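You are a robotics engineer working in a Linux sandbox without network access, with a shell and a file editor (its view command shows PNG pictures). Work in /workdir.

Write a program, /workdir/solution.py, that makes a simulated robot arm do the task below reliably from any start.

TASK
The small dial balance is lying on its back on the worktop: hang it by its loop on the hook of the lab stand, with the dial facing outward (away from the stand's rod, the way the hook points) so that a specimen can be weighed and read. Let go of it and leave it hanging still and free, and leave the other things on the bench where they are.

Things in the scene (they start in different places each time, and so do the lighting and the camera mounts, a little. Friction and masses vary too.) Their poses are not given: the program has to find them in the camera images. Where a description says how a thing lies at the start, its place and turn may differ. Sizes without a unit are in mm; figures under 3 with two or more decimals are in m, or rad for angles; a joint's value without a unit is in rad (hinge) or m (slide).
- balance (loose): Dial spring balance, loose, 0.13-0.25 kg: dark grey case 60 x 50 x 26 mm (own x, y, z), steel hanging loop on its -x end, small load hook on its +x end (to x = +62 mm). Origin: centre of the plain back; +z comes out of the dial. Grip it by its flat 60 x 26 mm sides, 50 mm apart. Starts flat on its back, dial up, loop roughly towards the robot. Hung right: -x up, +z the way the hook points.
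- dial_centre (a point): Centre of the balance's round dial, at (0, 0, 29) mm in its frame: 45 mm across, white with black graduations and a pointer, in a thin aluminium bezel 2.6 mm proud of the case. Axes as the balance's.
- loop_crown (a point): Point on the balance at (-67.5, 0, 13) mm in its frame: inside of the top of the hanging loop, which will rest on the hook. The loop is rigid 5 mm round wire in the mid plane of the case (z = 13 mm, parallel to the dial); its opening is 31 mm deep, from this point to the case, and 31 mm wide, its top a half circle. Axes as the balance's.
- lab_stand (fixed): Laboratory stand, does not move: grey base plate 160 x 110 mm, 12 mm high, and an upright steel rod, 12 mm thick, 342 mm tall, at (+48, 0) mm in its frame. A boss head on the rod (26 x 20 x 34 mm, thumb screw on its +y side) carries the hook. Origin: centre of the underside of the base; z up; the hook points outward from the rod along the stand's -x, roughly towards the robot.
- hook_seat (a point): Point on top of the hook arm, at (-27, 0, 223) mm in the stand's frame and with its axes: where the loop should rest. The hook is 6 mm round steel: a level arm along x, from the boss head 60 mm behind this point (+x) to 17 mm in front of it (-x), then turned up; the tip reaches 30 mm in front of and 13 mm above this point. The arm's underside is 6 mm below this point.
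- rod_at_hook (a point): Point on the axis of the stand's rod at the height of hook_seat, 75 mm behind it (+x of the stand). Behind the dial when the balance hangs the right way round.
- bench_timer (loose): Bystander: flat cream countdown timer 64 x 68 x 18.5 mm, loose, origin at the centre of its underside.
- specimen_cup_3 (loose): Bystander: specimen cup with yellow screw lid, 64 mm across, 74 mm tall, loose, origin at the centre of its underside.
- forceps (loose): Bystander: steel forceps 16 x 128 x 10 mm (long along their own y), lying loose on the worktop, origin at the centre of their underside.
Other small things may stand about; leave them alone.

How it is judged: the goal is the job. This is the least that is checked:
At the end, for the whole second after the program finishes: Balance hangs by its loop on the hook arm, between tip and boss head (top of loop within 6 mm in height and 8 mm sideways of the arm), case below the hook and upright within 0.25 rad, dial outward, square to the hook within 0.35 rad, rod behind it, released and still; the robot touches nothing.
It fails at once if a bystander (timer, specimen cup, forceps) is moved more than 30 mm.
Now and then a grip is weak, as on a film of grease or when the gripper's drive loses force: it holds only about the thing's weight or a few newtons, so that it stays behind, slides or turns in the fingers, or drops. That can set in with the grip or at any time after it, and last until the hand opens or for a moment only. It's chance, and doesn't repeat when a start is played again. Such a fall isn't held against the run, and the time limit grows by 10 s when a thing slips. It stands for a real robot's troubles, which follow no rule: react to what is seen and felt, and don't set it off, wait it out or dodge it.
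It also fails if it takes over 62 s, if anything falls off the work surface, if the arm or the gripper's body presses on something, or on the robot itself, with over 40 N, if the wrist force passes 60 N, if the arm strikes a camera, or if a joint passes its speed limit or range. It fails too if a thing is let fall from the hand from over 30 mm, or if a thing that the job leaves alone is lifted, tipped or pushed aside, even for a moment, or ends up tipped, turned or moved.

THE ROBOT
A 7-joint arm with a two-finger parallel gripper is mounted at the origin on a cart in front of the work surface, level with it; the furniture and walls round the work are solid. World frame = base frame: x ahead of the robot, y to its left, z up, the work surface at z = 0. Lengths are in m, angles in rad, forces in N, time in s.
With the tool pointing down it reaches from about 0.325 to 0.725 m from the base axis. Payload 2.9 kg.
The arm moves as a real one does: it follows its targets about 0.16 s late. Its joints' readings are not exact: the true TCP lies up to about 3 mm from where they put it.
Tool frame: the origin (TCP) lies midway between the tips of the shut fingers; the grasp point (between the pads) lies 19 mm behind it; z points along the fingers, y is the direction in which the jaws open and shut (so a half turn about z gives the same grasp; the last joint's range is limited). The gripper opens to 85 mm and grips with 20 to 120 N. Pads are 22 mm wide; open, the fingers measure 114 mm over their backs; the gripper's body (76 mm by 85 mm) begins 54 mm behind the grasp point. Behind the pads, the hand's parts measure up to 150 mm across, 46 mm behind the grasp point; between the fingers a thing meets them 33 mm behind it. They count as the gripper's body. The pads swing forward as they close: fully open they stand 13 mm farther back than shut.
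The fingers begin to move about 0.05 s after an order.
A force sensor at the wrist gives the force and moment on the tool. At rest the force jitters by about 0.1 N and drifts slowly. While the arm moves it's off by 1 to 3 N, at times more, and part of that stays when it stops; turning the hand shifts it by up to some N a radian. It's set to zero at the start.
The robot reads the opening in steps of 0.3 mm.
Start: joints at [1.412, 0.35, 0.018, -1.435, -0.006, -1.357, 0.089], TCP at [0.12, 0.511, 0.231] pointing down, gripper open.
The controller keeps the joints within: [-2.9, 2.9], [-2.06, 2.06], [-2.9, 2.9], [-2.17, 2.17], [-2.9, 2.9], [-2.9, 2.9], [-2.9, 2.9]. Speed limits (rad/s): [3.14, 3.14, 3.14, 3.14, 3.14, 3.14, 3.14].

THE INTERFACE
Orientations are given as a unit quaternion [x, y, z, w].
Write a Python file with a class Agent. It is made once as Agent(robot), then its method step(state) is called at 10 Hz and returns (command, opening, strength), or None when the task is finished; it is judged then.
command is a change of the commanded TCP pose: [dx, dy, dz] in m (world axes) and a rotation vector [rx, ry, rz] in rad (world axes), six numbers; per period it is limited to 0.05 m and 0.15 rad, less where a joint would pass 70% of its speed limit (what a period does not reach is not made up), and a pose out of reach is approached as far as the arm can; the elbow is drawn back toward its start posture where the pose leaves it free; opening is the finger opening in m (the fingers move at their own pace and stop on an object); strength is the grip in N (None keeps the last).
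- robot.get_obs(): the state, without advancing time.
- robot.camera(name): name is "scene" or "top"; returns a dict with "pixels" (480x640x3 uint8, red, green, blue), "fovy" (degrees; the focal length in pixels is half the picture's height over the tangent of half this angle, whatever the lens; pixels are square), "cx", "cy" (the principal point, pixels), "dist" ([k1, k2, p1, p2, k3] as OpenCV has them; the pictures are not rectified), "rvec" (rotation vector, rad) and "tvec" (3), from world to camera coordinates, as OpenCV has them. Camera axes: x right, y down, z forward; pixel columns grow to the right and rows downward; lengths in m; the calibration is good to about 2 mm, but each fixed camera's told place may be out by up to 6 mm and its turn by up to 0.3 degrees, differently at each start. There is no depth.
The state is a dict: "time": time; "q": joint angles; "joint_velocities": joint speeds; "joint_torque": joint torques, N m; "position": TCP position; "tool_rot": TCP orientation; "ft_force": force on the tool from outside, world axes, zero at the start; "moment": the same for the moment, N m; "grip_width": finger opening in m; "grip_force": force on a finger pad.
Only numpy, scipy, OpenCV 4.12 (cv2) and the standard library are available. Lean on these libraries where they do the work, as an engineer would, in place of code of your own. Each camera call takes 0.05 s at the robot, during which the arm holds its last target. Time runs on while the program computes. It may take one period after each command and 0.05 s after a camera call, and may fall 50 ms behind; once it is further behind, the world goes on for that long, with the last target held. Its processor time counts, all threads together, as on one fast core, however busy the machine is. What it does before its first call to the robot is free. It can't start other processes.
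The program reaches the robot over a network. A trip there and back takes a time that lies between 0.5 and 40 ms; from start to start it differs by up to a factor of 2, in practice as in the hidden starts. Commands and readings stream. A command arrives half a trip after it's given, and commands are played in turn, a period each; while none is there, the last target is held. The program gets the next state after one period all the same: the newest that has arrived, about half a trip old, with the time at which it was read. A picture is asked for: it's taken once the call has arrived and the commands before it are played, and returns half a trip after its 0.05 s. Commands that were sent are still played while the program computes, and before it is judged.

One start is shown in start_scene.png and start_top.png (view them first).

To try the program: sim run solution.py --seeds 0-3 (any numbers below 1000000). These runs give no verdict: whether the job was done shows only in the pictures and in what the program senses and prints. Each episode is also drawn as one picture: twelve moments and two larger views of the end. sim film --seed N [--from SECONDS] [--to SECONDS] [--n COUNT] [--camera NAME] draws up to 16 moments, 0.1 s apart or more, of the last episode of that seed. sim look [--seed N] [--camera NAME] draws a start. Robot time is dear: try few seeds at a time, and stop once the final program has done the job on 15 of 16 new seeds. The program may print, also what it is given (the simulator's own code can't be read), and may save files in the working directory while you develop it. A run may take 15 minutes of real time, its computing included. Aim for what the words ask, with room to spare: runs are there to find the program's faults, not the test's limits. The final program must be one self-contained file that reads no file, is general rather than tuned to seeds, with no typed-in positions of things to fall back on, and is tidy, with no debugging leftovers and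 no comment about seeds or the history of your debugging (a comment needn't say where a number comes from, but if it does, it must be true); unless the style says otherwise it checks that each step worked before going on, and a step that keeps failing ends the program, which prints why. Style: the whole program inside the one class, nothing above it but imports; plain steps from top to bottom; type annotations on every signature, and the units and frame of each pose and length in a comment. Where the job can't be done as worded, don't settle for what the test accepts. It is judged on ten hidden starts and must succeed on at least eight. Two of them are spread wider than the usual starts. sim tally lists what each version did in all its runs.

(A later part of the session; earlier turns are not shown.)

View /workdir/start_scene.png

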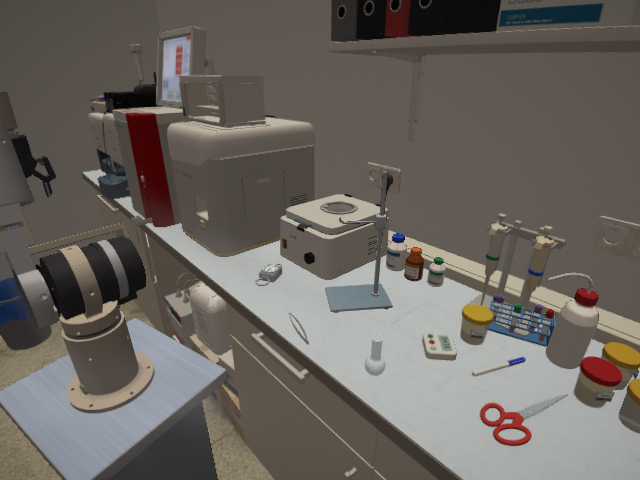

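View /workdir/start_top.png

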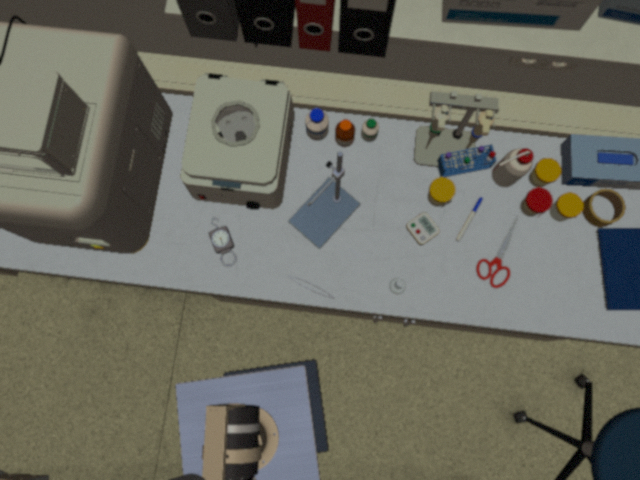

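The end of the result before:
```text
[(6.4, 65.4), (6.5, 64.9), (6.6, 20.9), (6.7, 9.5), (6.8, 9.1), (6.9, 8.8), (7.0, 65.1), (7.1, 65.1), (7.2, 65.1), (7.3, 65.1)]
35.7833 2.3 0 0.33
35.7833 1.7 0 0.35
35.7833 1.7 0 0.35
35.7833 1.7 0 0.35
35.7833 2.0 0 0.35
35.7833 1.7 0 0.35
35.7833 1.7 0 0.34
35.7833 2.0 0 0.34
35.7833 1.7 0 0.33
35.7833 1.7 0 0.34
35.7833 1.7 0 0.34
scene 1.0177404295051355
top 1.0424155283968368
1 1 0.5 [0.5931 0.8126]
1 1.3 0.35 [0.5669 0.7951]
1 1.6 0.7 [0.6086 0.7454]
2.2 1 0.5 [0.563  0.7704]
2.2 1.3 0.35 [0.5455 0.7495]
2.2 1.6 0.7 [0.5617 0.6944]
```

```bash
cd /workdir; cat > solution.py <<'E'
"""Hang the dial balance by its loop on the hook of the lab stand.

The arm cannot hold its tool level so near its base, so the balance is hung with the hand
leaning down onto it, and that grip is only in reach while the balance lies crosswise.
The steps: turn it crosswise on a clear spot, grip it with the hand leaning over the loop,
roll it upright, measure it in the hand, thread it onto the hook, lower it and let go.
"""
import itertools
from typing import Any, Callable, Generator, Iterator, Optional, Sequence

import cv2
import numpy as np
from scipy.optimize import least_squares
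from scipy.spatial.transform import Rotation


class Agent:
    """Lengths are in m, angles in rad, forces in N and times in s, unless a comment says otherwise.

    pose:  4 x 4 matrix from a thing's own frame to the world frame.
    hand:  [x, y, z, heading, lean, roll]: the grasp point in the world frame, the bearing toward
           which the fingers point, their angle from straight down, and the turn about them.
    model: parts (colour number, points in the thing's frame, wire thickness or 0 for a convex
           solid), listed from back to front.
    view:  a picture with its calibration.
    """

    PERIOD = 0.1
    TRIES = 5
    GRIP = 60.0                     # N
    SOFT_GRIP = 20.0                # N, lets the balance turn flat as it is set down
    OPEN = 0.074                    # m between the pads
    BUMP = 22.0                     # N at the wrist that stops a move
    PAD_SETBACK = 0.019             # m from the TCP back to the grasp point
    TILT = np.radians(42)           # of the hand over the loop, from the dial's normal
    CROSSWISE = np.radians(68)      # from the bearing of the clear spot, clockwise, to the balance's +x
    BASE_HEIGHT = 0.012             # m, top of the stand's base plate above the worktop

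    # Points in the balance's frame, m.
    GRASP = (0.0, 0.0, 0.024)       # high enough for the fingertips to clear the worktop
    LOOP_CENTRE = (-0.052, 0.0, 0.013)
    TIP_WHEN_THREADED = (-0.072, 0.0, 0.043)

    # Places (x, z) of the loop's centre in the stand's frame, m: before the tip, along the hook, at rest.
    THREAD = ((-0.088, 0.231), (-0.054, 0.230), (-0.041, 0.221), (-0.027, 0.214))
    SEATED = (-0.027, 0.2075)

    # Plan of the bench: world (x, y) of its first cell in m, the side of a cell in m, cells along x and y.
    PLAN_ORIGIN = (0.2, -0.65)
    CELL = 0.0025
    PLAN_SIZE = (240, 420)

    BLUR = {"scene": 0.6, "top": 1.0}   # pixels
    SHOTS = {"scene": 1, "top": 2}      # pictures averaged per look

    def __init__(self, robot: Any) -> None:
        self.robot = robot
        self.state = robot.get_obs()
        self.balance_model = self.build_balance()
        self.stand_model = self.build_stand()
        self.finger_model = self.build_fingers()
        self.shift = {name: np.zeros(3) for name in self.BLUR}  # corrections to the cameras, world frame
        self.empty = {}                 # each camera's picture of the bench without the balance
        self.stand = np.eye(4)          # pose of the stand
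        self.spot = np.zeros(3)         # world x, y and heading for laying the balance crosswise
        tool = self.tool_now()
        self.hand = np.r_[self.apply(tool, (0, 0, -self.PAD_SETBACK)), self.yaw(tool), 0, 0]  # as commanded
        self.opening = self.OPEN
        self.strength = self.GRIP
        self.held = None                # balance frame to tool frame, while it is gripped
        self.flat_hand = self.hand      # the hand that took the balance off the bench
        self.way_back = []              # hands that lead off the hook, while the hand is at it
        self.orders = self.run()

    def step(self, state: dict) -> Optional[tuple]:
        self.state = state
        return next(self.orders, None)

    # ------------------------------------------------------------------ the job

    def run(self) -> Iterator[tuple]:
        try:
            balance = self.survey()
        except RuntimeError as trouble:
            print(f"Stopped: {trouble}.")
            return
        for attempt in range(self.TRIES):
            try:
                if attempt > 0:
                    yield from self.start_over()
                    views = self.look()
                    if self.is_hanging(views):
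                        break
                    balance = self.find_balance(views)
                if not self.lies_crosswise(balance):
                    yield from self.lay_crosswise(balance)
                    balance = self.find_balance(self.look())
                yield from self.take_by_tilted_grip(balance)
                yield from self.bring_to_hook()
                yield from self.thread_loop()
                yield from self.let_go()
                if not self.is_hanging(self.look()):
                    raise RuntimeError("the balance is not seen hanging on the hook")
                break
            except RuntimeError as trouble:
                print(f"Try {attempt + 1} failed at {self.state['time']:.1f} s: {trouble}.")
        else:
            print("Stopped: every try failed.")
            return
        still = yield from self.wait_until_still()
        print("The balance hangs still on the hook." if still else "Stopped: the balance hangs, but keeps swinging.")

    def survey(self) -> np.ndarray:
        """Find the stand, the balance and a clear spot. Returns the balance's pose."""
        views = self.look()
        self.find_stand(views)
        balance = self.find_balance(views)
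        for name, view in views.items():
            height, width = view["image"].shape[:2]
            cover = self.silhouette(view, self.balance_model, balance, (0, 0, width, height), 3)
            self.empty[name] = cv2.inpaint(view["image"].astype(np.uint8), cover, 3, cv2.INPAINT_NS).astype(np.float32)
        self.spot = self.find_clear_spot(views, balance)
        return balance

    def lies_crosswise(self, balance: np.ndarray) -> bool:
        return bool(np.linalg.norm(balance[:2, 3] - self.spot[:2]) < 0.035
                    and abs(self.wrap(self.yaw(balance) - self.spot[2])) < 0.2)

    def lay_crosswise(self, balance: np.ndarray) -> Iterator[tuple]:
        """Carry the balance, flat and low, to the clear spot, and stand back."""
        point = self.apply(balance, self.GRASP)
        point[2] = self.GRASP[2] + self.BASE_HEIGHT * self.is_by_stand(point)
        bearing = np.arctan2(point[1], point[0])
        # The last joint stands at about turn + roll; these choices keep it within its range.
        turn = self.wrap(bearing - self.yaw(balance) - self.CROSSWISE) + self.CROSSWISE
        heading, roll = bearing - turn, (-np.pi if turn > 1.6 else 0.0)
        grasp = np.r_[point, heading, self.choose_lean(point, heading), roll]
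        above = self.backed(grasp, 0.075)
        yield from self.move(*self.swing_to(above), above, speed=0.4)
        yield from self.pick_up(grasp, balance, 0.024)
        goal = np.r_[self.spot[:2], self.hand[2], self.spot[2], self.hand[4:]]
        halfway = self.hand + (goal - self.hand) * (0.5, 0.5, 0, 0.2, 0, 0)
        yield from self.move(halfway, goal, speed=0.2)
        yield from self.set_down(self.GRASP[2])
        yield from self.stand_back()

    def take_by_tilted_grip(self, balance: np.ndarray) -> Iterator[tuple]:
        if not self.lies_crosswise(balance):
            raise RuntimeError("the balance does not lie where it was set down")
        grasp = np.r_[self.apply(balance, self.GRASP), self.yaw(balance), self.TILT, -np.pi]
        if self.hand[5] != grasp[5]:
            yield from self.move(*self.swing_to(self.lookout()), self.lookout(), speed=0.4)
        yield from self.move(self.backed(grasp, 0.055))
        yield from self.pick_up(grasp, balance, 0.05)
        self.measure_grip()

    def bring_to_hook(self) -> Iterator[tuple]:
        """Roll the balance upright over the clear spot and carry it to the front of the hook."""
        front = self.hand_for_loop(self.THREAD[0], self.held)
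        upright = np.r_[self.hand[:2], front[2], self.hand[3], front[4:]]
        yield from self.move(upright, front, speed=0.2)
        yield from self.settle()

    def thread_loop(self) -> Iterator[tuple]:
        """Follow the hook's shape with the loop, then lower it until the hook carries it."""
        held = self.measure_grip()
        path = [self.hand_for_loop(place, held) for place in self.THREAD]
        self.way_back = path[::-1]
        yield from self.move(path[0], speed=0.05)
        yield from self.move(*path[1:], speed=0.04, limit=np.linalg.norm(self.state["ft_force"]) + 6)
        yield from self.settle()
        rest = self.hand_for_loop(self.SEATED, held)[2]
        touched = yield from self.lower(rest - 0.006, speed=0.004, push=1.2)
        if not (touched and abs(self.hand[2] - rest) < 0.004) and not self.is_threaded():
            raise RuntimeError("the loop is not resting on the hook")

    def let_go(self) -> Iterator[tuple]:
        """Ease the fingers open, so that the balance is not set swinging, and withdraw."""
        self.held = None
        for self.opening in self.state["grip_width"] + np.arange(1, 6) * 0.001:
            yield from self.wait(self.PERIOD)
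        yield from self.open_fingers()
        yield from self.move(self.backed(self.hand, 0.06), speed=0.08)
        self.way_back = []
        yield from self.wait(0.3)

    def wait_until_still(self) -> Generator[tuple, None, bool]:
        """Watch the hanging balance until three pictures in a row show no change."""
        quiet, before = 0, None
        for _ in range(50):
            view = self.take_view("scene")
            left, top, width, height = self.window(view, self.balance_model, self.hanging(self.SEATED), 4)
            now = view["image"][top:top + height, left:left + width].mean(axis=2)
            quiet = quiet + 1 if before is not None and np.sum(np.abs(now - before) > 6) < 5 else 0
            if quiet == 3:
                return True
            before = now
            yield from self.wait(self.PERIOD)
        return False

    def start_over(self) -> Iterator[tuple]:
        """From wherever a try failed: free the hand and clear the cameras' view."""
        if self.held is not None and self.has_balance() and self.way_back:
            yield from self.leave_hook()
        if self.held is not None and self.has_balance():
            over_spot = np.r_[self.spot[:2], self.hand[2], self.spot[2], self.hand[4:]]
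            flat = np.r_[self.spot[:2], min(self.hand[2], 0.085), self.spot[2], self.flat_hand[4:]]
            yield from self.move(over_spot, flat, speed=0.2)
            yield from self.set_down(self.GRASP[2])
        self.held = None
        yield from self.open_fingers()
        if self.way_back:
            yield from self.move(self.backed(self.hand, 0.06), speed=0.08)
            self.way_back = []
        yield from self.stand_back()

    def leave_hook(self) -> Iterator[tuple]:
        """Draw the balance back off the hook; if its loop has caught there, leave it hanging."""
        ahead = self.stand[:3, 0]
        try:
            yield from self.move(*[hand for hand in self.way_back if (hand - self.hand)[:3] @ ahead < 0.003], speed=0.03, limit=10)
            self.way_back = []
        except RuntimeError:
            if self.has_balance():
                yield from self.let_go()

    # ------------------------------------------------------------------ gripping

    def pick_up(self, grasp: np.ndarray, balance: np.ndarray, lift: float) -> Iterator[tuple]:
        yield from self.settle()
        yield from self.move(grasp, speed=0.09)
        yield from self.settle()
        self.opening, self.strength = 0.0, self.GRIP
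        yield from self.wait(0.5)
        if not self.has_balance():
            raise RuntimeError("the fingers did not close on the balance's sides")
        self.flat_hand = grasp
        self.held = np.linalg.inv(self.tool_pose(grasp)) @ balance
        yield from self.move(grasp + (0, 0, lift, 0, 0, 0), speed=0.1, limit=35)
        yield from self.wait(0.3)
        if self.state["grip_force"] < self.GRIP / 3:
            raise RuntimeError("the grip is weak")

    def has_balance(self) -> bool:
        return 0.045 < self.state["grip_width"] < 0.054

    def set_down(self, height: float) -> Iterator[tuple]:
        """Lower the balance until the worktop bears it, with the grasp point near this world z, and open."""
        self.strength = self.SOFT_GRIP
        yield from self.wait(0.2)
        yield from self.lower(height + 0.012, speed=0.03, push=8)
        yield from self.lower(height - 0.003, speed=0.012, push=4)
        self.held = None
        yield from self.open_fingers()

    def open_fingers(self) -> Iterator[tuple]:
        self.opening = self.OPEN
        for _ in range(12):
            if self.state["grip_width"] > self.OPEN - 0.005:
                return
            yield from self.wait(self.PERIOD)
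        raise RuntimeError("the fingers do not open")

    def choose_lean(self, point: np.ndarray, heading: float) -> float:
        """A lean for gripping at this world point: slightly back toward the robot, more if the stand is in the way."""
        steel = self.apply(self.stand, np.vstack([np.linspace((-0.057, 0, 0.22), (0.048, 0, 0.22), 8),
                                                  np.linspace((0.048, 0, 0), (0.048, 0, 0.342), 12)]))
        wanted = 0.2 * np.cos(heading - np.arctan2(point[1], point[0]))

        def cost(lean: float) -> float:
            hand = np.r_[point, heading, lean, 0]
            axis = np.array([self.backed(hand, back)[:3] for back in np.linspace(0.05, 0.3, 8)])
            gap = np.linalg.norm(axis[:, None] - steel, axis=2).min()
            return abs(lean - wanted) + 30 * max(0.0, 0.075 - gap)

        return min(np.linspace(-0.7, 0.7, 29), key=cost)

    def hanging(self, place: Sequence[float]) -> np.ndarray:
        """Pose of the upright balance, dial outward, with its loop's centre at (x, z) in the stand's frame."""
        return (self.stand @ self.frame((place[0], 0, place[1]), (0, np.pi / 2, 0))
                @ self.frame((0, 0, 0), (np.pi, 0, 0)) @ self.frame(np.negative(self.LOOP_CENTRE), (0, 0, 0)))

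    def hand_for_loop(self, place: Sequence[float], held: np.ndarray) -> np.ndarray:
        """The hand that holds the balance as hanging(place) gives it."""
        tool = self.hanging(place) @ np.linalg.inv(held)
        return np.r_[self.apply(tool, (0, 0, -self.PAD_SETBACK)), self.yaw(self.stand), np.arccos(-tool[2, 2]), 0]

    # ------------------------------------------------------------------ moving

    def order(self, hand: np.ndarray) -> tuple:
        change = self.difference(self.tool_pose(self.hand), self.tool_pose(hand))
        self.hand = hand
        return change, self.opening, self.strength

    def wait(self, seconds: float) -> Iterator[tuple]:
        for _ in range(round(seconds / self.PERIOD)):
            yield self.order(self.hand)

    def move(self, *hands: np.ndarray, speed: float = 0.25, limit: float = BUMP) -> Iterator[tuple]:
        """Pass through the hands; stop if the balance is lost, back off if the wrist force passes the limit."""
        path = np.array([self.hand, *hands])
        legs = np.diff(path, axis=0)
        turns = np.linalg.norm([legs[:, 5] - legs[:, 3], 0.8 * legs[:, 3], legs[:, 4]], axis=0)
        times = np.r_[0, np.cumsum(np.maximum(np.linalg.norm(legs[:, :3], axis=1) / speed, turns / 1.3) + 1e-6)]
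        pace = np.convolve(np.ones(int(times[-1] / self.PERIOD) + 1), np.ones(3))
        trail = [self.hand]
        for time in np.cumsum(pace) / pace.sum() * times[-1]:
            trail.append(np.array([np.interp(time, times, column) for column in path.T]))
            yield self.order(trail[-1])
            if self.held is not None and not self.has_balance():
                raise RuntimeError("the balance slipped out of the fingers")
            if np.linalg.norm(self.state["ft_force"]) > limit:
                for hand in trail[-2:-7:-1]:
                    yield self.order(hand)
                yield from self.wait(0.3)
                raise RuntimeError("the hand ran into something")
        self.hand = path[-1]

    def settle(self) -> Iterator[tuple]:
        """Wait for the arm, and make up any part of the move that the controller left out."""
        yield from self.wait(0.3)
        for _ in range(4):
            error = self.difference(self.tool_now(), self.tool_pose(self.hand))
            if np.linalg.norm(error[:3]) < 0.003 and np.linalg.norm(error[3:]) < 0.025:
                return
            if np.linalg.norm(self.state["ft_force"]) > 8:
                raise RuntimeError("something is in the hand's way")
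            if np.abs(self.state["joint_velocities"]).max() < 0.1:
                yield error, self.opening, self.strength
            yield from self.wait(0.3)
        raise RuntimeError("the arm cannot reach its goal")

    def lower(self, height: float, speed: float, push: float) -> Generator[tuple, None, bool]:
        """Go down until something pushes back or the grasp point is at this world z. True on contact."""
        step = np.array([0, 0, speed * self.PERIOD, 0, 0, 0])
        free = self.state["ft_force"][2]
        while self.hand[2] > height:
            yield self.order(self.hand - step)
            if self.state["ft_force"][2] - free > push:
                yield self.order(self.hand + 2 * step)  # the arm lags this far behind its target
                return True
        return False

    def lookout(self) -> np.ndarray:
        """The hand that waits behind the clear spot, out of the cameras' way and ready for the tilted grip."""
        heading = self.spot[2]
        return np.r_[self.spot[:2] - 0.11 * np.array([np.cos(heading), np.sin(heading)]), 0.115, heading, 0.5, -np.pi]

    def stand_back(self) -> Iterator[tuple]:
        clear = self.backed(self.hand, 0.06 if self.hand[2] < 0.09 else 0.0)
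        yield from self.move(clear, self.lookout())
        yield from self.wait(0.2)

    def swing_to(self, goal: np.ndarray) -> list:
        """Hands on an arc round the robot's base, short of the things on the bench, up to the goal's bearing."""
        bearings = np.linspace(np.arctan2(self.hand[1], self.hand[0]), np.arctan2(goal[1], goal[0]), 6)[1:-1]
        return [np.r_[0.4 * np.cos(bearing), 0.4 * np.sin(bearing), self.hand[2] + share * (goal[2] + 0.03 - self.hand[2]),
                      self.hand[3] + share * (goal[3] - self.hand[3]), 0, self.hand[5] + share * (goal[5] - self.hand[5])]
                for bearing, share in zip(bearings, (0.25, 0.5, 0.75, 1.0))]

    def backed(self, hand: np.ndarray, distance: float) -> np.ndarray:
        return np.r_[hand[:3] - distance * self.tool_pose(hand)[:3, 2], hand[3:]]

    def tool_pose(self, hand: np.ndarray) -> np.ndarray:
        turn = Rotation.from_euler("ZY", (hand[3], -hand[4])) * Rotation.from_euler("XZ", (np.pi, hand[5]))
        return self.frame(hand[:3] + turn.apply((0, 0, self.PAD_SETBACK)), turn.as_rotvec())

    def tool_now(self) -> np.ndarray:
        return self.frame(self.state["position"], Rotation.from_quat(self.state["tool_rot"]).as_rotvec())

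    # ------------------------------------------------------------------ finding things

    def find_stand(self, views: dict) -> None:
        """Locate the stand, and shift the cameras so that both agree on its place."""
        outward = np.radians(np.arange(-120, 60, 6))
        guess = self.search(views["top"], self.stand_model[:2], (0.6, 0.6), self.BASE_HEIGHT, 44, outward)[0]
        fit = self.fit(views, self.stand_model, lambda x: guess @ self.frame((x[0], x[1], 0), (0, 0, x[2])),
                       (0.03, 0.03, 0.3), camera_spread=0.004)
        if fit["match"] < 0.65:
            raise RuntimeError("the stand is not seen")
        self.stand = fit["pose"]
        for name, shift in zip(views, fit["shifts"]):
            self.shift[name] = shift
            views[name]["pose"] = views[name]["pose"] @ self.frame(shift, (0, 0, 0))

    def find_balance(self, views: dict) -> np.ndarray:
        """Pose of the balance lying on its back, on the worktop or else on the stand's base."""
        half_turn = self.frame((0, 0, 0), (0, 0, np.pi))
        for shades in ((0.75, 0.45, 0.45, 0.45, 1.05), (1.1, 0.75, 0.75, 0.75, 1.7)):  # relative to what it lies on
            for guess in self.search(views["top"], self.balance_model, shades, 0.02, 34, np.radians(np.arange(0, 360, 10)))[:2]:
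                fit = max((self.fit_lying(views, pose) for pose in (guess, guess @ half_turn)), key=lambda fit: fit["match"])
                if fit["match"] > 0.5 and fit["shades"][4] > 1.25 * fit["shades"][3]:
                    return fit["pose"]
        raise RuntimeError("the balance is not seen lying on its back")

    def fit_lying(self, views: dict, guess: np.ndarray) -> dict:
        rise = self.BASE_HEIGHT / 2 * self.is_by_stand(guess[:3, 3])
        return self.fit(views, self.balance_model, lambda x: guess @ self.frame((x[0], x[1], rise), (0, 0, x[2])), (0.03, 0.03, 0.3))

    def is_by_stand(self, point: np.ndarray) -> bool:
        """Whether a balance at this world point, or the fingers round it, would be over the stand's base."""
        x, y, _ = self.apply(np.linalg.inv(self.stand), point)
        return bool(np.hypot(max(abs(x) - 0.08, 0), max(abs(y) - 0.055, 0)) < 0.05)

    def find_clear_spot(self, views: dict, balance: np.ndarray) -> np.ndarray:
        """World x, y and heading of a bare piece of worktop, in good reach, in front and to the left of the stand."""
        x, y = np.meshgrid(*(origin + self.CELL * np.arange(count) for origin, count in zip(self.PLAN_ORIGIN, self.PLAN_SIZE)))
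        by_balance = np.hypot(x - balance[0, 3], y - balance[1, 3]) < 0.06
        bare = np.ones(x.shape, bool)
        for name, view in views.items():
            plan = cv2.blur(self.plan({**view, "image": self.empty[name]}, 0.0), (2, 2))
            bare &= np.abs(plan / np.median(plan[by_balance], axis=0) - 1).max(axis=2) < 0.2
        room = cv2.distanceTransform(bare.astype(np.uint8), cv2.DIST_L2, 5) * self.CELL
        hook = self.apply(self.stand, (self.THREAD[0][0], 0, 0))
        allowed = (np.abs(np.hypot(x, y) - 0.475) < 0.02) & (y > hook[1] + 0.12) & (room > 0.06)
        if not allowed.any():
            raise RuntimeError("there is no clear spot on the worktop to turn the balance")
        score = np.minimum(room, 0.095) - 0.1 * np.hypot(x - hook[0], y - hook[1])
        best = np.unravel_index(np.argmax(np.where(allowed, score, -np.inf)), x.shape)
        return np.array([x[best], y[best], np.arctan2(y[best], x[best]) - self.CROSSWISE])

    def fit_held(self) -> dict:
        """Fit the gripped balance: shifted along its own axes, and turned about the line between the pads."""
        views, tool = self.look(), self.tool_now()
        pivot = self.frame(self.GRASP, (0, 0, 0))

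        def place(x: np.ndarray) -> np.ndarray:
            return tool @ self.held @ pivot @ self.frame(x[:3], (0, x[3], 0)) @ np.linalg.inv(pivot)

        compare, _ = self.comparer(views["scene"], self.balance_model, place(np.zeros(4)), 14, tool)
        slips = itertools.product(np.arange(-3, 4) * 0.006, (0,), np.arange(-2, 3) * 0.005, np.arange(-2, 3) * 0.2)
        start = min(np.array(list(slips)), key=lambda x: np.sum(compare(place(x))[0] ** 2))
        return self.fit(views, self.balance_model, place, (0.02, 0.01, 0.02, 0.3), start=start, tool=tool)

    def measure_grip(self) -> np.ndarray:
        """The balance's frame in the tool frame as the cameras see it, provided that it can be hung like that."""
        if not self.has_balance():
            raise RuntimeError("the balance slipped out of the fingers")
        fit = self.fit_held()
        held = np.linalg.inv(self.tool_now()) @ fit["pose"]
        if abs(fit["x"][3]) < 0.06:  # a turn this small is the fit's noise
            loop = self.apply(held, self.LOOP_CENTRE)
            held = self.held.copy()
            held[:3, 3] += loop - self.apply(held, self.LOOP_CENTRE)
        tip_beside_hand = abs(self.apply(held, self.TIP_WHEN_THREADED)[0])
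        if fit["match"] < 0.4 or abs(fit["x"][3]) > 0.3 or np.linalg.norm(fit["x"][:3]) > 0.018 or tip_beside_hand < 0.031:
            raise RuntimeError("the balance has slid or turned in the fingers")
        return held

    def is_threaded(self) -> bool:
        fit = self.fit_held()
        return fit["match"] > 0.4 and self.is_on_arm(fit["pose"])

    def is_hanging(self, views: dict) -> bool:
        loop = self.frame(self.LOOP_CENTRE, (0, 0, 0))

        def place(x: np.ndarray) -> np.ndarray:
            return self.hanging(self.SEATED) @ loop @ self.frame(x[:3], x[3:]) @ np.linalg.inv(loop)

        fit = self.fit(views, self.balance_model, place, (0.005, 0.005, 0.02, 0.3, 0.3, 0.3), tool=self.tool_now())
        return bool(fit["match"] > 0.45 and self.is_on_arm(fit["pose"]) and np.linalg.norm(fit["x"][3:]) < 0.35)

    def is_on_arm(self, balance: np.ndarray) -> bool:
        x, y, z = self.apply(np.linalg.inv(self.stand) @ balance, self.LOOP_CENTRE)
        return bool(-0.05 < x < 0.033 and abs(y) < 0.008 and abs(z - self.SEATED[1]) < 0.006)

    # ------------------------------------------------------------------ matching models to pictures

    def look(self) -> dict:
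        return {name: self.take_view(name) for name in self.BLUR}

    def take_view(self, name: str) -> dict:
        shots = [self.robot.camera(name) for _ in range(self.SHOTS[name])]
        shot = shots[0]
        image = np.mean([each["pixels"] for each in shots], axis=0, dtype=np.float32)
        focal = len(image) / 2 / np.tan(np.radians(shot["fovy"]) / 2)
        empty = self.empty.get(name)
        if empty is not None:  # follow the camera's exposure
            empty = empty * np.median((image[::8, ::8] + 1) / (empty[::8, ::8] + 1), axis=(0, 1))
        return {"image": image, "empty": empty, "blur": self.BLUR[name], "dist": np.array(shot["dist"], float),
                "K": np.array([[focal, 0, shot["cx"]], [0, focal, shot["cy"]], [0, 0, 1]]),
                "pose": self.frame(shot["tvec"], shot["rvec"]) @ self.frame(self.shift[name], (0, 0, 0))}  # world to camera

    def plan(self, view: dict, height: float) -> np.ndarray:
        """The picture laid onto the level plane at this world z: columns along x, rows along y."""
        cell_to_world = np.array([[self.CELL, 0, self.PLAN_ORIGIN[0]], [0, self.CELL, self.PLAN_ORIGIN[1]], [0, 0, height], [0, 0, 1]])
        maps = cv2.initUndistortRectifyMap(view["K"], view["dist"], np.linalg.inv(view["pose"][:3] @ cell_to_world),
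                                           np.eye(3), self.PLAN_SIZE, cv2.CV_32FC1)
        return cv2.remap(view["image"], *maps, cv2.INTER_LINEAR, borderMode=cv2.BORDER_REPLICATE)

    def search(self, view: dict, model: list, shades: Sequence[float], height: float, half: int, yaws: np.ndarray) -> list:
        """Rough poses on the worktop, at separate places and best first, from templates reaching `half` cells."""
        plan = self.plan(view, height).mean(axis=2)
        overhead = {"K": np.array([[10 / self.CELL, 0, half], [0, 10 / self.CELL, half], [0, 0, 1]]), "dist": np.zeros(5),
                    "pose": self.frame((0, 0, 10), (0, 0, 0)), "blur": view["blur"]}
        found = []
        for yaw in yaws:
            cover = self.render(overhead, model, self.frame((0, 0, 0), (0, 0, yaw)), (0, 0, 2 * half + 1, 2 * half + 1))
            near = cv2.dilate((cover.sum(axis=2) > 0.2).astype(np.uint8), np.ones((9, 9), np.uint8))
            scores = cv2.matchTemplate(plan, 1 + cover @ (np.float32(shades) - 1), cv2.TM_CCOEFF_NORMED, mask=near)
            _, score, _, cell = cv2.minMaxLoc(np.nan_to_num(scores, posinf=0))
            found.append((score, *(np.add(cell, half) * self.CELL + self.PLAN_ORIGIN), yaw))
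        poses = []
        for _, x, y, yaw in sorted(found, reverse=True):
            if all(np.hypot(x - pose[0, 3], y - pose[1, 3]) > 0.03 for pose in poses):
                poses.append(self.frame((x, y, 0), (0, 0, yaw)))
        return poses

    def fit(self, views: dict, model: list, place: Callable[[np.ndarray], np.ndarray], spread: Sequence[float],
            camera_spread: float = 0.002, start: Optional[np.ndarray] = None, tool: Optional[np.ndarray] = None) -> dict:
        """Fit the parameters x of the pose place(x), and a small shift of each camera, to the pictures.

        spread is how far each parameter may be from zero (those over 0.1 are angles). The result's match
        is the share of the difference from the background that the model explains.
        """
        count = len(spread)
        sigma = np.r_[spread, np.full(3 * len(views), camera_spread)]
        steps = np.where(sigma > 0.1, 0.025, 0.001)
        x = np.zeros(len(sigma))
        if start is not None:
            x[:count] = start

        def posed(x: np.ndarray, camera: int) -> np.ndarray:
            return self.frame(x[count:].reshape(-1, 3)[camera], (0, 0, 0)) @ place(x[:count])

        def errors(x: np.ndarray) -> np.ndarray:
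            return np.concatenate([compare(posed(x, i))[0] for i, compare in enumerate(compares)] + [2 * x / sigma])

        def slopes(x: np.ndarray) -> np.ndarray:
            blocks = []
            for i, compare in enumerate(compares):
                moving = [*range(count), *range(count + 3 * i, count + 3 * i + 3)]
                changes = [compare(posed(x + d, i))[0] - compare(posed(x - d, i))[0] for d in np.diag(steps / 2)[moving]]
                blocks.append(np.transpose(changes) @ np.diag(1 / steps)[moving])
            return np.vstack(blocks + [np.diag(2 / sigma)])

        for reach in (6, 3):
            compares, blanks = zip(*(self.comparer(view, model, posed(x, i), reach, tool) for i, view in enumerate(views.values())))
            x = x + least_squares(lambda dx: errors(x + dx), np.zeros(len(x)), lambda dx: slopes(x + dx),
                                  x_scale=3 * steps, max_nfev=8, ftol=3e-3).x
        results = [compare(posed(x, i)) for i, compare in enumerate(compares)]
        return {"x": x[:count], "pose": place(x[:count]), "shifts": x[count:].reshape(-1, 3),
                "match": np.mean([1 - np.sum(error ** 2) / blank for (error, _), blank in zip(results, blanks)]),
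                "shades": np.mean([colours.mean(axis=1) for _, colours in results], axis=0)}

    def comparer(self, view: dict, model: list, pose: np.ndarray, reach: int, tool: Optional[np.ndarray]) -> tuple:
        """A function from a trial pose to the pixel errors and the parts' colours, and the cost of no model at all.

        It looks within `reach` pixels of the model at `pose`, leaving out the fingers if `tool` is given.
        """
        window = left, top, width, height = self.window(view, model, pose, reach + 4)
        crop = np.s_[top:top + height, left:left + width]
        near = self.silhouette(view, model, pose, window, reach)
        if view["empty"] is None:
            behind = cv2.inpaint(view["image"][crop].astype(np.uint8), near, 3, cv2.INPAINT_NS).astype(np.float32)
        else:
            behind = view["empty"][crop]
        used = near > 0
        if tool is not None:
            used &= self.silhouette(view, self.finger_model, tool, window, 1) == 0
        if used.sum() < 50:
            raise RuntimeError("a camera's view is blocked")
        seen, behind = view["image"][crop][used], behind[used]
        tolerance = 0.08 * np.median(behind)

        def soften(difference: np.ndarray) -> np.ndarray:
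            error = difference.mean(axis=1) / tolerance
            return np.sign(error) * np.sqrt(np.log1p(error ** 2))

        def compare(trial: np.ndarray) -> tuple:
            cover = self.render(view, model, trial, window)[used]
            own = seen - behind * (1 - cover.sum(axis=1, keepdims=True))
            colours = np.linalg.solve(cover.T @ cover + 1e-3 * np.eye(cover.shape[1]), cover.T @ own)
            return soften(own - cover @ colours), colours

        return compare, np.sum(soften(seen - behind) ** 2) + 1

    def window(self, view: dict, model: list, pose: np.ndarray, margin: int) -> tuple:
        """Left, top, width and height, in pixels, of the part of the picture that shows the model."""
        pixels, _ = self.project(view, model, pose)
        size = np.array(view["image"].shape[1::-1])
        low = np.clip(pixels.min(axis=0).astype(int) - margin, 0, size - 8)
        high = np.clip(pixels.max(axis=0).astype(int) + margin + 1, low + 8, size)
        return (*low, *(high - low))

    def silhouette(self, view: dict, model: list, pose: np.ndarray, window: tuple, margin: int) -> np.ndarray:
        covered = (self.render(view, model, pose, window).sum(axis=2) > 0.2).astype(np.uint8)
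        return cv2.dilate(covered, cv2.getStructuringElement(cv2.MORPH_ELLIPSE, (2 * margin + 1,) * 2))

    def render(self, view: dict, model: list, pose: np.ndarray, window: tuple) -> np.ndarray:
        """The share of each pixel in the window that each colour of the model covers."""
        left, top, width, height = window
        fine = 4
        pixels, depths = self.project(view, model, pose)
        corners = np.rint(((pixels - (left, top) + 0.5) * fine - 0.5) * 16).astype(np.int32)
        ends = np.cumsum([len(points) for _, points, _ in model])[:-1]
        labels = np.full((height * fine, width * fine), 255, np.uint8)
        for (colour, _, wire), outline, depth in zip(model, np.split(corners, ends), np.split(depths, ends)):
            if wire:
                thickness = max(1, round(wire * view["K"][0, 0] / depth.mean() * fine) - 1)
                cv2.polylines(labels, [outline], False, colour, thickness, shift=4)
            else:
                cv2.fillConvexPoly(labels, cv2.convexHull(outline), colour, shift=4)
        layers = [cv2.resize(cv2.compare(labels, colour, cv2.CMP_EQ), (width, height), interpolation=cv2.INTER_AREA)
                  for colour in range(1 + max(part[0] for part in model))]
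        return cv2.GaussianBlur(np.dstack(layers) / np.float32(255), (0, 0), view["blur"]).reshape(height, width, -1)

    def project(self, view: dict, model: list, pose: np.ndarray) -> tuple:
        """Pixels and depths of the model's points."""
        local = self.apply(view["pose"] @ pose, np.vstack([points for _, points, _ in model]))
        return cv2.projectPoints(local, np.zeros(3), np.zeros(3), view["K"], view["dist"])[0][:, 0], local[:, 2]

    # ------------------------------------------------------------------ models (box and arc take mm)

    def build_balance(self) -> list:
        """In the balance's frame. Colours: 0 steel, 1 case sides, 2 loop end, 3 front, 4 dial."""
        back, front = (np.vstack([self.box((-30, 30), (-21, 21), (z,)), self.box((-26, 26), (-25, 25), (z,))]) for z in (0, 26))
        return [(0, self.arc(52, 13, 8.5, -180, 90), 0.003), (0, self.box((30, 43), (0,), (13,)), 0.004),
                (1, np.vstack([back, front]), 0), (2, self.box((-30,), (-21, 21), (0, 26)), 0), (3, front, 0),
                (4, self.arc(0, 29, 22.5, 0, 360), 0), (0, self.arc(-52, 13, 18, 0, 360), 0.005)]

    def build_stand(self) -> list:
        """In the stand's frame. Colours: 0 base sides, 1 base top, 2 rod, 3 hook, 4 boss head."""
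        hook = np.array([(35, 0, 220), (-44, 0, 220), (-52, 0, 224), (-55, 0, 233)]) / 1000
        return [(0, self.box((-80, 80), (-55, 55), (4, 12)), 0), (1, self.box((-80, 80), (-55, 55), (12,)), 0),
                (2, self.box((48,), (0,), (16, 338)), 0.012), (3, hook, 0.006), (4, self.box((35, 61), (-10, 10), (203, 237)), 0)]

    def build_fingers(self) -> list:
        """In the tool frame: generous blocks round the pads, the knuckles and the gripper's body."""
        return [(0, self.box((-13, 13), (25 * side, 42 * side), (-45, 0)), 0) for side in (-1, 1)] + \
               [(0, self.box((-20, 20), (20 * side, 68 * side), (-110, -45)), 0) for side in (-1, 1)] + \
               [(0, self.box((-30, 30), (-42, 42), (-200, -65)), 0)]

    @staticmethod
    def box(x: Sequence[float], y: Sequence[float], z: Sequence[float]) -> np.ndarray:
        return np.array(list(itertools.product(x, y, z)), float) / 1000

    @staticmethod
    def arc(x: float, z: float, radius: float, start_degrees: float, stop_degrees: float) -> np.ndarray:
        angles = np.radians(np.linspace(start_degrees, stop_degrees, 17))
        return np.column_stack([x + radius * np.cos(angles), radius * np.sin(angles), np.full(17, z)]) / 1000

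    # ------------------------------------------------------------------ geometry

    @staticmethod
    def frame(position: Sequence[float], rotation_vector: Sequence[float]) -> np.ndarray:
        pose = np.eye(4)
        pose[:3, :3] = cv2.Rodrigues(np.array(rotation_vector, float))[0]
        pose[:3, 3] = position
        return pose

    @staticmethod
    def apply(pose: np.ndarray, points: Sequence) -> np.ndarray:
        return np.asarray(points) @ pose[:3, :3].T + pose[:3, 3]

    @staticmethod
    def difference(start: np.ndarray, end: np.ndarray) -> np.ndarray:
        """Shift and rotation vector, in world axes, from one pose to another."""
        return np.r_[end[:3, 3] - start[:3, 3], Rotation.from_matrix(end[:3, :3] @ start[:3, :3].T).as_rotvec()]

    @staticmethod
    def yaw(pose: np.ndarray) -> float:
        return float(np.arctan2(pose[1, 0], pose[0, 0]))

    @staticmethod
    def wrap(angle: float) -> float:
        return (angle + np.pi) % (2 * np.pi) - np.pi
E
cat > off.py <<'E'
import pickle,glob,time,sys,numpy as np,cv2
from solution import Agent
cv2.setNumThreads(1)
np.set_printoptions(precision=3,suppress=True,linewidth=200)
class Rob:
    def __init__(s,st,sh): s.st=st;s.sh=sh;s.i=0
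    def get_obs(s): return s.st
    def camera(s,n): s.i+=1;return s.sh[n][s.i%len(s.sh[n])]
class A(Agent):
    def fit(s,*a,**k):
        t=time.process_time();r=super().fit(*a,**k);s.last=r
        print('   fit m %.2f'%r['match'],(r['x']*1e3).round(1),(r['shifts']*1e3).round(1).ravel(),r['shades'].round(),'%.2fs'%(time.process_time()-t));return r
if __name__=='__main__':
    for f in sorted(glob.glob('data/s*.pkl')):
        d=pickle.load(open(f,'rb'));a=A(Rob(d['st'],d));t=time.process_time();B=a.survey()
        print(f,B[:2,3],round(np.degrees(a.yaw(B))),a.stand[:2,3],'spot',a.spot,'%.2f'%(time.process_time()-t))
    log,pics,shift,S=pickle.load(open('data/run5893.pkl','rb'))
    r=Rob(*pics['start'][:2]);a=A(r);a.survey()
    r.sh=pics['staged'][1];B=a.find_balance(a.look());a.held=np.linalg.inv(a.tool_pose(pics['grip2'][2]))@B
    for t in ['grip2','rolled','pre','in','contact']:
        a.state,r.sh,_=pics[t];t0=time.process_time();f=a.fit_held();print(t,a.apply(np.linalg.inv(a.stand)@f['pose'],a.LOOP_CENTRE)*1e3,time.process_time()-t0,a.hand_for_loop(a.THREAD[0],a.held))
    for t in ['end0','end3','staged']:
        a.state,r.sh,_=pics[t];print(t,a.is_hanging(a.look()))
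E
OMP_NUM_THREADS=1 OPENBLAS_NUM_THREADS=1 python3 off.py
```

```text
   fit m 0.85 [ 1.7  0.3 -2.4] [-0.6  0.4 -0.7 -0.5  2.7  1.1] [ 94. 114.  75. 105. 107.] 0.39s
   fit m 0.68 [ 1.6  1.8 15.1] [-1.   3.6  2.7 -1.8 -2.1  1.1] [119.  81.  69. 107. 168.] 0.18s
   fit m 0.68 [-2.7 -2.4 21.6] [-1.   2.7  4.2 -1.9 -2.7 -0.6] [166.  73.  19. 114. 165.] 0.21s
data/s000.pkl [0.546 0.098] -149 [ 0.589 -0.339] spot [ 0.465 -0.108 -1.414] 1.69
   fit m 0.87 [ 7.5  2.5 51.8] [ 8.7 -3.4 -6.6 -6.5  2.2 -3. ] [102.  92.  64.  94.  92.] 0.80s
   fit m 0.75 [-1.8  1.  41.6] [-1.1  2.9  1.8  1.4 -1.3 -0.2] [102.  77.  66.  90. 150.] 0.13s
   fit m 0.67 [-0.5 -2.2 43.2] [-1.5  2.5  2.3 -0.4 -2.3 -2.3] [151.  68.  31.  94. 151.] 0.14s
data/s001.pkl [0.498 0.033] 12 [ 0.553 -0.342] spot [ 0.463 -0.172 -1.544] 2.01
   fit m 0.86 [-1.5 -1.2 38.4] [-4.7  2.6 -2.1  2.5  0.  -1.6] [ 95. 105.  72.  99.  98.] 0.44s
   fit m 0.73 [  3.    2.6 -21.6] [ 0.9  1.3  0.2 -0.8 -1.3 -2.3] [104.  52.  65. 101. 147.] 0.17s
   fit m 0.65 [ -2.8  -2.  -35.7] [ 1.1  1.4  2.6 -1.  -1.3 -0. ] [ 150.   57. -146.  111.  147.] 0.23s
data/s002.pkl [0.493 0.053] -1 [ 0.576 -0.344] spot [ 0.468 -0.068 -1.33 ] 1.79
   fit m 0.87 [  2.9   5.  -18.3] [-0.8  8.4 -4.4 -3.4 -0.9 -5.9] [ 52. 106.  64.  94.  94.] 0.72s
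   fit m 0.71 [ 1.4  1.8 38.5] [-1.   0.5  0.   0.3 -0.1 -0.9] [109.  65.  49. 103. 167.] 0.19s
   fit m 0.62 [-2.4 -2.9 41.8] [-0.2  2.  -0.5 -1.5 -0.7 -0. ] [153.  63.  46. 106. 168.] 0.16s
data/s003.pkl [0.452 0.023] -28 [ 0.523 -0.293] spot [ 0.458 -0.113 -1.428] 2.01
   fit m 0.86 [ 1.1 -0.4 34.8] [ 1.6 -1.1  0.6 -1.1  2.5 -1.9] [115. 111.  64.  96. 102.] 0.44s
   fit m 0.71 [ -0.    2.7 -41.6] [-0.7  1.4 -1.   1.3 -1.2  0.3] [107.  67.  66. 105. 162.] 0.18s
   fit m 0.62 [ -1.4  -3.9 -55.9] [-0.9  1.  -0.  -0.3 -2.  -0.9] [155.  66. -73. 111. 162.] 0.16s
data/s004.pkl [0.495 0.033] -12 [ 0.56  -0.344] spot [ 0.458 -0.105 -1.412] 1.70
   fit m 0.86 [-0.2  2.5 33.4] [ 1.7  1.  -2.3 -0.9 -1.9 -1.4] [116.  95.  65.  96.  94.] 0.36s
   fit m 0.72 [ 0.6  1.7 44.7] [-0.4  2.6 -1.3  1.   0.2 -1.2] [111.  68.  48. 109. 157.] 0.23s
   fit m 0.61 [ 0.6 -3.4 45.6] [ 0.8  1.6 -0.5  0.7 -1.6 -1.2] [153.  63.  63. 114. 158.] 0.23s
data/s005.pkl [ 0.454 -0.064] -37 [ 0.489 -0.256] spot [ 0.453 -0.065 -1.329] 1.74
   fit m 0.82 [ -3.   -0.2 -19.6] [-2.2  0.2  3.6  2.4 -1.6 -0.4] [137.  94.  71.  93.  89.] 0.48s
   fit m 0.73 [  3.4   2.1 -39.1] [ 2.6  1.4  3.8 -2.2 -1.  -1.7] [104.  63.  69.  98. 136.] 0.24s
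   fit m 0.65 [ -3.5  -1.7 -85.9] [ 2.1  1.1  5.3 -2.3 -1.1 -0.8] [146.  67.  45. 100. 137.] 0.23s
data/s006.pkl [0.53  0.078] 8 [ 0.56  -0.303] spot [ 0.455 -0.115 -1.434] 1.87
   fit m 0.85 [0.2 2.8 7.1] [ 2.1 -0.1 -4.7 -2.1 -1.  -4.1] [103. 102.  62.  93.  94.] 0.60s
   fit m 0.74 [ 0.9  0.6 49.6] [ 0.6  1.7  2.   0.6  0.  -0.4] [101.  65.  74. 100. 164.] 0.13s
   fit m 0.66 [-2.6 -0.8 48.5] [ 1.3  2.9  2.1 -0.7 -0.4 -1.3] [153.  69.  29. 104. 165.] 0.16s
data/s007.pkl [0.471 0.053] 13 [ 0.532 -0.274] spot [ 0.468 -0.042 -1.277] 1.78
   fit m 0.88 [  4.2   4.4 -27.2] [ 4.7  0.8 -3.4 -5.5 -0.9 -2.5] [100. 103.  74. 104. 106.] 0.74s
   fit m 0.70 [  0.1   1.1 117.9] [ 0.   1.2  1.5  0.9 -0.4 -1.6] [130.  70.  75. 127. 161.] 0.17s
   fit m 0.63 [  1.1  -1.5 103.8] [ 2.   0.9  0.7  1.5 -1.5  0.1] [156.  72.  40. 126. 161.] 0.18s
data/s008.pkl [ 0.493 -0.139] -23 [ 0.551 -0.361] spot [ 0.453 -0.05  -1.297] 2.03
   fit m 0.86 [ -2.1  -2.1 -35.2] [ 0.8  2.  -1.7  3.6 -0.2  1.2] [ 97. 100.  66.  95.  92.] 0.46s
   fit m 0.68 [ 3.3  1.2 36.4] [-2.6  2.7  1.2 -0.2 -1.2 -0. ] [106.  75.  77. 100. 168.] 0.17s
   fit m 0.62 [-3.1 -1.8 36.1] [-1.9  2.4  1.7  0.3 -1.5 -0.5] [162.  78.   0.  99. 166.] 0.17s
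data/s009.pkl [0.517 0.06 ] 42 [ 0.55  -0.315] spot [ 0.468 -0.14  -1.478] 1.74
   fit m 0.86 [  1.6   2.4 -37.9] [ 1.2 -0.8  2.6 -3.2  0.6  1.5] [122.  99.  79. 104. 111.] 0.52s
   fit m 0.76 [ 0.8  0.9 81.7] [-0.   0.3  0.1  0.8 -1.7 -0.6] [113.  92.  88. 101. 146.] 0.17s
   fit m 0.67 [-1.7  0.7 78.9] [-0.4  2.   0.6 -0.7 -1.1 -0.9] [156.  87.   0. 102. 145.] 0.19s
data/s010.pkl [ 0.47  -0.196] 35 [ 0.565 -0.365] spot [ 0.473 -0.032 -1.255] 1.82
   fit m 0.87 [ 2.2  2.2 13.3] [-0.1  0.6 -0.2 -1.9  1.  -2.4] [98. 89. 74. 96. 93.] 0.68s
   fit m 0.69 [ 2.3  2.5 -5. ] [ 0.4 -0.2 -0.5 -1.  -1.6  0.5] [105.  55.  45.  92. 139.] 0.18s
   fit m 0.63 [-3.1 -2.  18.1] [-0.1 -0.1  0.4 -1.2 -0.3 -2.9] [138.  51. -79.  94. 139.] 0.14s
data/s011.pkl [0.475 0.002] -10 [ 0.513 -0.416] spot [ 0.458 -0.065 -1.328] 1.95
   fit m 0.85 [  1.5   0.2 -24.9] [ 1.4 -2.4 -4.  -0.9  1.1 -1.9] [ 94. 111.  70. 104. 104.] 0.60s
   fit m 0.70 [-1.4  3.  54.3] [ 0.9  1.5 -1.6  0.8 -1.4 -0.5] [119.  62.  50. 107. 172.] 0.20s
   fit m 0.64 [ 1.  -3.9 61.1] [ 0.7  0.6 -0.5 -0.  -1.8 -0.4] [156.  56.   9. 114. 171.] 0.15s
data/s012.pkl [0.485 0.021] -17 [ 0.544 -0.304] spot [ 0.463 -0.083 -1.363] 1.90
   fit m 0.86 [ 1.4 -1.  21.2] [-3.   1.  -3.6  1.2  1.7 -3.9] [76. 98. 75. 96. 98.] 0.67s
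   fit m 0.70 [  0.3   4.  -72.6] [-0.4 -0.3  0.1 -0.3 -2.2 -1.9] [103.  67.  46.  86. 135.] 0.17s
   fit m 0.63 [ -1.3  -3.1 -75.6] [-0.8  1.2  1.1  0.2 -0.8 -1.6] [134.  62.  39.  89. 135.] 0.23s
data/s013.pkl [0.475 0.085] -44 [ 0.568 -0.324] spot [ 0.468 -0.133 -1.463] 2.01
   fit m 0.86 [ 3.4 -0.  13.3] [ 4.8  0.1 -1.7 -1.3  1.1 -1.8] [106. 100.  74. 104.  99.] 0.66s
   fit m 0.69 [ 3.2  1.8 32.2] [ 0.2  2.1  1.8 -0.1 -2.5 -2. ] [110.  88.  83.  95. 162.] 0.13s
   fit m 0.67 [-2.4 -1.4 21.6] [-0.8  1.3  3.4  0.5 -1.8 -2.2] [160.  84.   0.  94. 156.] 0.18s
data/s014.pkl [0.544 0.111] 42 [ 0.575 -0.335] spot [ 0.463 -0.06  -1.316] 1.93
   fit m 0.87 [ 2.2  0.9 16.6] [-1.5 -3.1 -6.  -2.8  2.3 -2. ] [105.  95.  76. 109.  96.] 0.66s
   fit m 0.70 [ 1.   0.9 56.7] [-0.2  1.1  0.7  0.4 -0.6 -0.2] [118.  74.  76. 105. 162.] 0.12s
   fit m 0.63 [-2.3 -1.8 54.5] [-0.4  1.1  0.9 -0.9 -1.1  0.3] [153.  74.  29. 108. 162.] 0.15s
data/s015.pkl [ 0.449 -0.212] -7 [ 0.499 -0.361] spot [ 0.47  -0.155 -1.505] 1.87
   fit m 0.83 [ -3.5   4.9 -37. ] [ 0.1 -0.  -0.4 -1.1 -4.7 -1.7] [ 96. 110.  67. 107.  92.] 0.59s
   fit m 0.68 [-0.3 -0.  64.5] [ 0.9  0.9 -0.5 -0.4  0.4 -0.3] [118.  95.  68. 101. 168.] 0.11s
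   fit m 0.63 [-0.7 -0.3 68.6] [ 0.7  0.5  0.3 -0.7 -0.3 -0.6] [174.  74.   0. 102. 166.] 0.13s
data/s016.pkl [ 0.46  -0.083] 34 [ 0.521 -0.299] spot [ 0.455 -0.11  -1.424] 1.77
   fit m 0.82 [  1.8  -0.1 -27.9] [-5.6 -1.9  3.4  0.   1.5  0. ] [140. 100.  71.  92.  96.] 0.47s
   fit m 0.70 [ 3.2  0.1 41.9] [ 2.2  0.6  2.1 -2.8 -0.  -1.7] [104.  75.  72.  94. 146.] 0.19s
   fit m 0.61 [-2.9  0.8 41.9] [ 1.5  0.   3.9 -2.6  0.8 -2.3] [150.  72.  16.  94. 146.] 0.23s
data/s017.pkl [ 0.453 -0.079] 22 [ 0.539 -0.374] spot [ 0.455 -0.093 -1.387] 1.83
   fit m 0.85 [ 5.1 -2.6 36.9] [ 2.6 -3.2 -2.3  0.8  5.  -5.4] [104. 107.  77. 101. 101.] 0.62s
   fit m 0.73 [  0.9  -0.8 -50.9] [ 0.5  2.4 -0.1 -1.5 -1.1 -0.7] [111.  84.  80. 104. 153.] 0.19s
   fit m 0.68 [ -1.9   0.2 -30.4] [ 0.3  0.8  0.9 -1.9 -1.9 -0.7] [163.  81.  18. 104. 151.] 0.11s
data/s018.pkl [0.514 0.052] 27 [ 0.493 -0.271] spot [ 0.45  -0.075 -1.352] 1.85
   fit m 0.85 [-1.6 -1.4 28.4] [-1.6 -2.  -7.   2.4  0.3 -5.1] [ 94.  89.  67.  98. 101.] 0.56s
   fit m 0.68 [  1.7   4.2 -12.9] [-1.   0.9  2.1 -0.6 -1.9 -1.2] [113.  59.  56. 102. 147.] 0.21s
   fit m 0.68 [-0.6 -3.3 -2.8] [-0.1  1.4  2.8  0.  -0.8 -0.5] [ 144.   59. -118.  103.  148.] 0.17s
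data/s019.pkl [0.458 0.144] 9 [ 0.523 -0.324] spot [ 0.468 -0.04  -1.272] 1.85
   fit m 0.78 [  2.7   2.5 -47. ] [ 2.9  2.2 -0.  -1.8 -1.3 -3.6] [ 99.  87.  89. 126. 109.] 0.66s
   fit m 0.66 [ -0.3  -1.9 -20.4] [-0.4  0.8  0.9 -1.9 -0.  -1.8] [119.  69.  73.  84. 146.] 0.13s
   fit m 0.65 [ -0.4   1.7 -18.5] [-0.2  1.2  0.7 -2.  -0.9 -1.4] [142.  76. -25.  84. 146.] 0.12s
data/s020.pkl [ 0.501 -0.071] 49 [ 0.579 -0.29 ] spot [ 0.453 -0.108 -1.42 ] 1.83
   fit m 0.87 [ 2.3 -1.6 36.7] [ 3.5 -2.4 -0.7  0.8  1.3  0.2] [94. 99. 60. 89. 86.] 0.48s
   fit m 0.71 [ -1.3   2.5 -32. ] [-0.9  2.1  1.9  0.4 -1.1  1.6] [  99.   70. -120.   97.  156.] 0.16s
   fit m 0.60 [  2.1  -5.2 -10.3] [-0.8  2.5  1.1 -0.6 -3.3  1.1] [146.  66.  88.  97. 157.] 0.18s
data/s021.pkl [0.481 0.035] -42 [ 0.545 -0.37 ] spot [ 0.465 -0.105 -1.409] 1.74
   fit m 0.85 [-1.7  1.8  8.7] [ 0.1  5.6 -7.9 -0.1 -1.7 -1.5] [ 91. 102.  72. 101.  92.] 0.78s
   fit m 0.72 [-0.4  1.6 32.8] [-0.4  0.9  1.1  0.2 -1.  -1.9] [110.  61.  64.  94. 161.] 0.11s
   fit m 0.69 [ 0.1 -1.5 32.6] [ 0.5  1.5  1.4 -0.3 -0.9 -1.2] [144.  64.  26.  96. 162.] 0.12s
data/s022.pkl [0.504 0.074] 12 [ 0.54  -0.258] spot [ 0.46  -0.078 -1.354] 1.92
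   fit m 0.88 [-4.7  5.7 46.2] [ 2.2  0.9 -3.  -2.6 -6.  -2.4] [101.  94.  82.  95. 111.] 0.82s
   fit m 0.72 [ -1.1   3.4 -49.6] [-1.7  1.5  0.5  1.4 -2.2 -1.5] [103.  66.  59.  98. 156.] 0.14s
   fit m 0.61 [  1.8  -3.4 -21. ] [-0.   1.4  1.7  2.1 -2.4 -1.2] [149.  63. 113. 105. 156.] 0.14s
data/s023.pkl [0.478 0.096] -23 [ 0.533 -0.381] spot [ 0.465 -0.158 -1.513] 1.98
   fit m 0.84 [ 1.3 -0.4 -2.5] [ 0.3  0.4 -0.7  1.   2.4 -0.9] [ 92. 114.  74. 105. 107.] 0.45s
   fit m 0.68 [ 2.7  1.6 14.2] [-1.1  2.6  3.2 -1.2 -1.7  0.7] [119.  80.  68. 107. 168.] 0.18s
   fit m 0.68 [-2.  -2.1 23.3] [-0.1  2.4  4.2  0.  -1.4 -0.4] [167.  73.  19. 109. 165.] 0.17s
   fit m 0.71 [  0.4   1.  -51. ] [-2.2  3.6  1.4 -1.6  0.5  0.9] [114.  79.  80.  96. 174.] 0.14s
   fit m 0.62 [  1.7  -1.4 -25.9] [-1.2  1.2  1.6 -0.8 -1.5  1. ] [152.  76. 120.  96. 175.] 0.15s
   fit m 0.58 [  -5.     0.1    9.7 -197.4] [ 0.4  0.1  0.3  0.3  0.  -0.2] [140.  56.  36.  62.  84.] 0.14s
grip2 [-376.13    37.633   12.581] 0.29415163600000227 [ 0.538 -0.253  0.172 -1.05   0.838  0.   ]
   fit m 0.65 [ -4.5   1.6  -2.2 -18. ] [ 0.   1.6  0.2  0.7 -0.7 -0.1] [104.  56.  81. -59.  56.] 0.18s
rolled [-300.624   35.479  214.641] 0.34225008300000326 [ 0.538 -0.253  0.172 -1.05   0.838  0.   ]
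   fit m 0.66 [  0.   -1.4  -0.6 -35.4] [ 0.9 -0.4 -0.4 -0.8 -0.3  0.3] [ 97.  57.  85. 121.  38.] 0.18s
pre [-79.36    4.248 226.137] 0.33577843900000204 [ 0.538 -0.253  0.172 -1.05   0.838  0.   ]
   fit m 0.64 [-0.8 -0.4 -1.2 -3.7] [-0.2 -1.1 -0.6  0.6  1.5  0.4] [98. 57. 87. 99. 46.] 0.13s
in [-26.105   2.018 211.916] 0.2824104669999983 [ 0.538 -0.253  0.172 -1.05   0.838  0.   ]
   fit m 0.65 [ 0.8 -1.3 -2.4  3.2] [ 0.8  0.4  0.2 -0.6  0.8  0.2] [ 97.  57.  87. 113.  35.] 0.13s
contact [-26.177   5.469 204.671] 0.2848155999999946 [ 0.538 -0.253  0.172 -1.05   0.838  0.   ]
   fit m 0.65 [-1.3 -0.1 -2.  39.6 13.9 -9.2] [-0.1  0.   0.3 -1.4  1.2  0.1] [104.  55.  87. 128.  91.] 0.19s
end0 True
   fit m 0.66 [-0.6 -2.9 -0.1 46.4 19.7  7.8] [ 1.2 -1.5 -0.2 -2.  -1.1  0.3] [103.  56.  88. 130.  90.] 0.23s
end3 True
   fit m -81.68 [ -2.6   6.8   1.7 118.5  43.2  90.3] [ 0.3  0.7  1.  -4.2 -2.  -0.9] [107. 111. 107.  93. 108.] 0.26s
staged False
```

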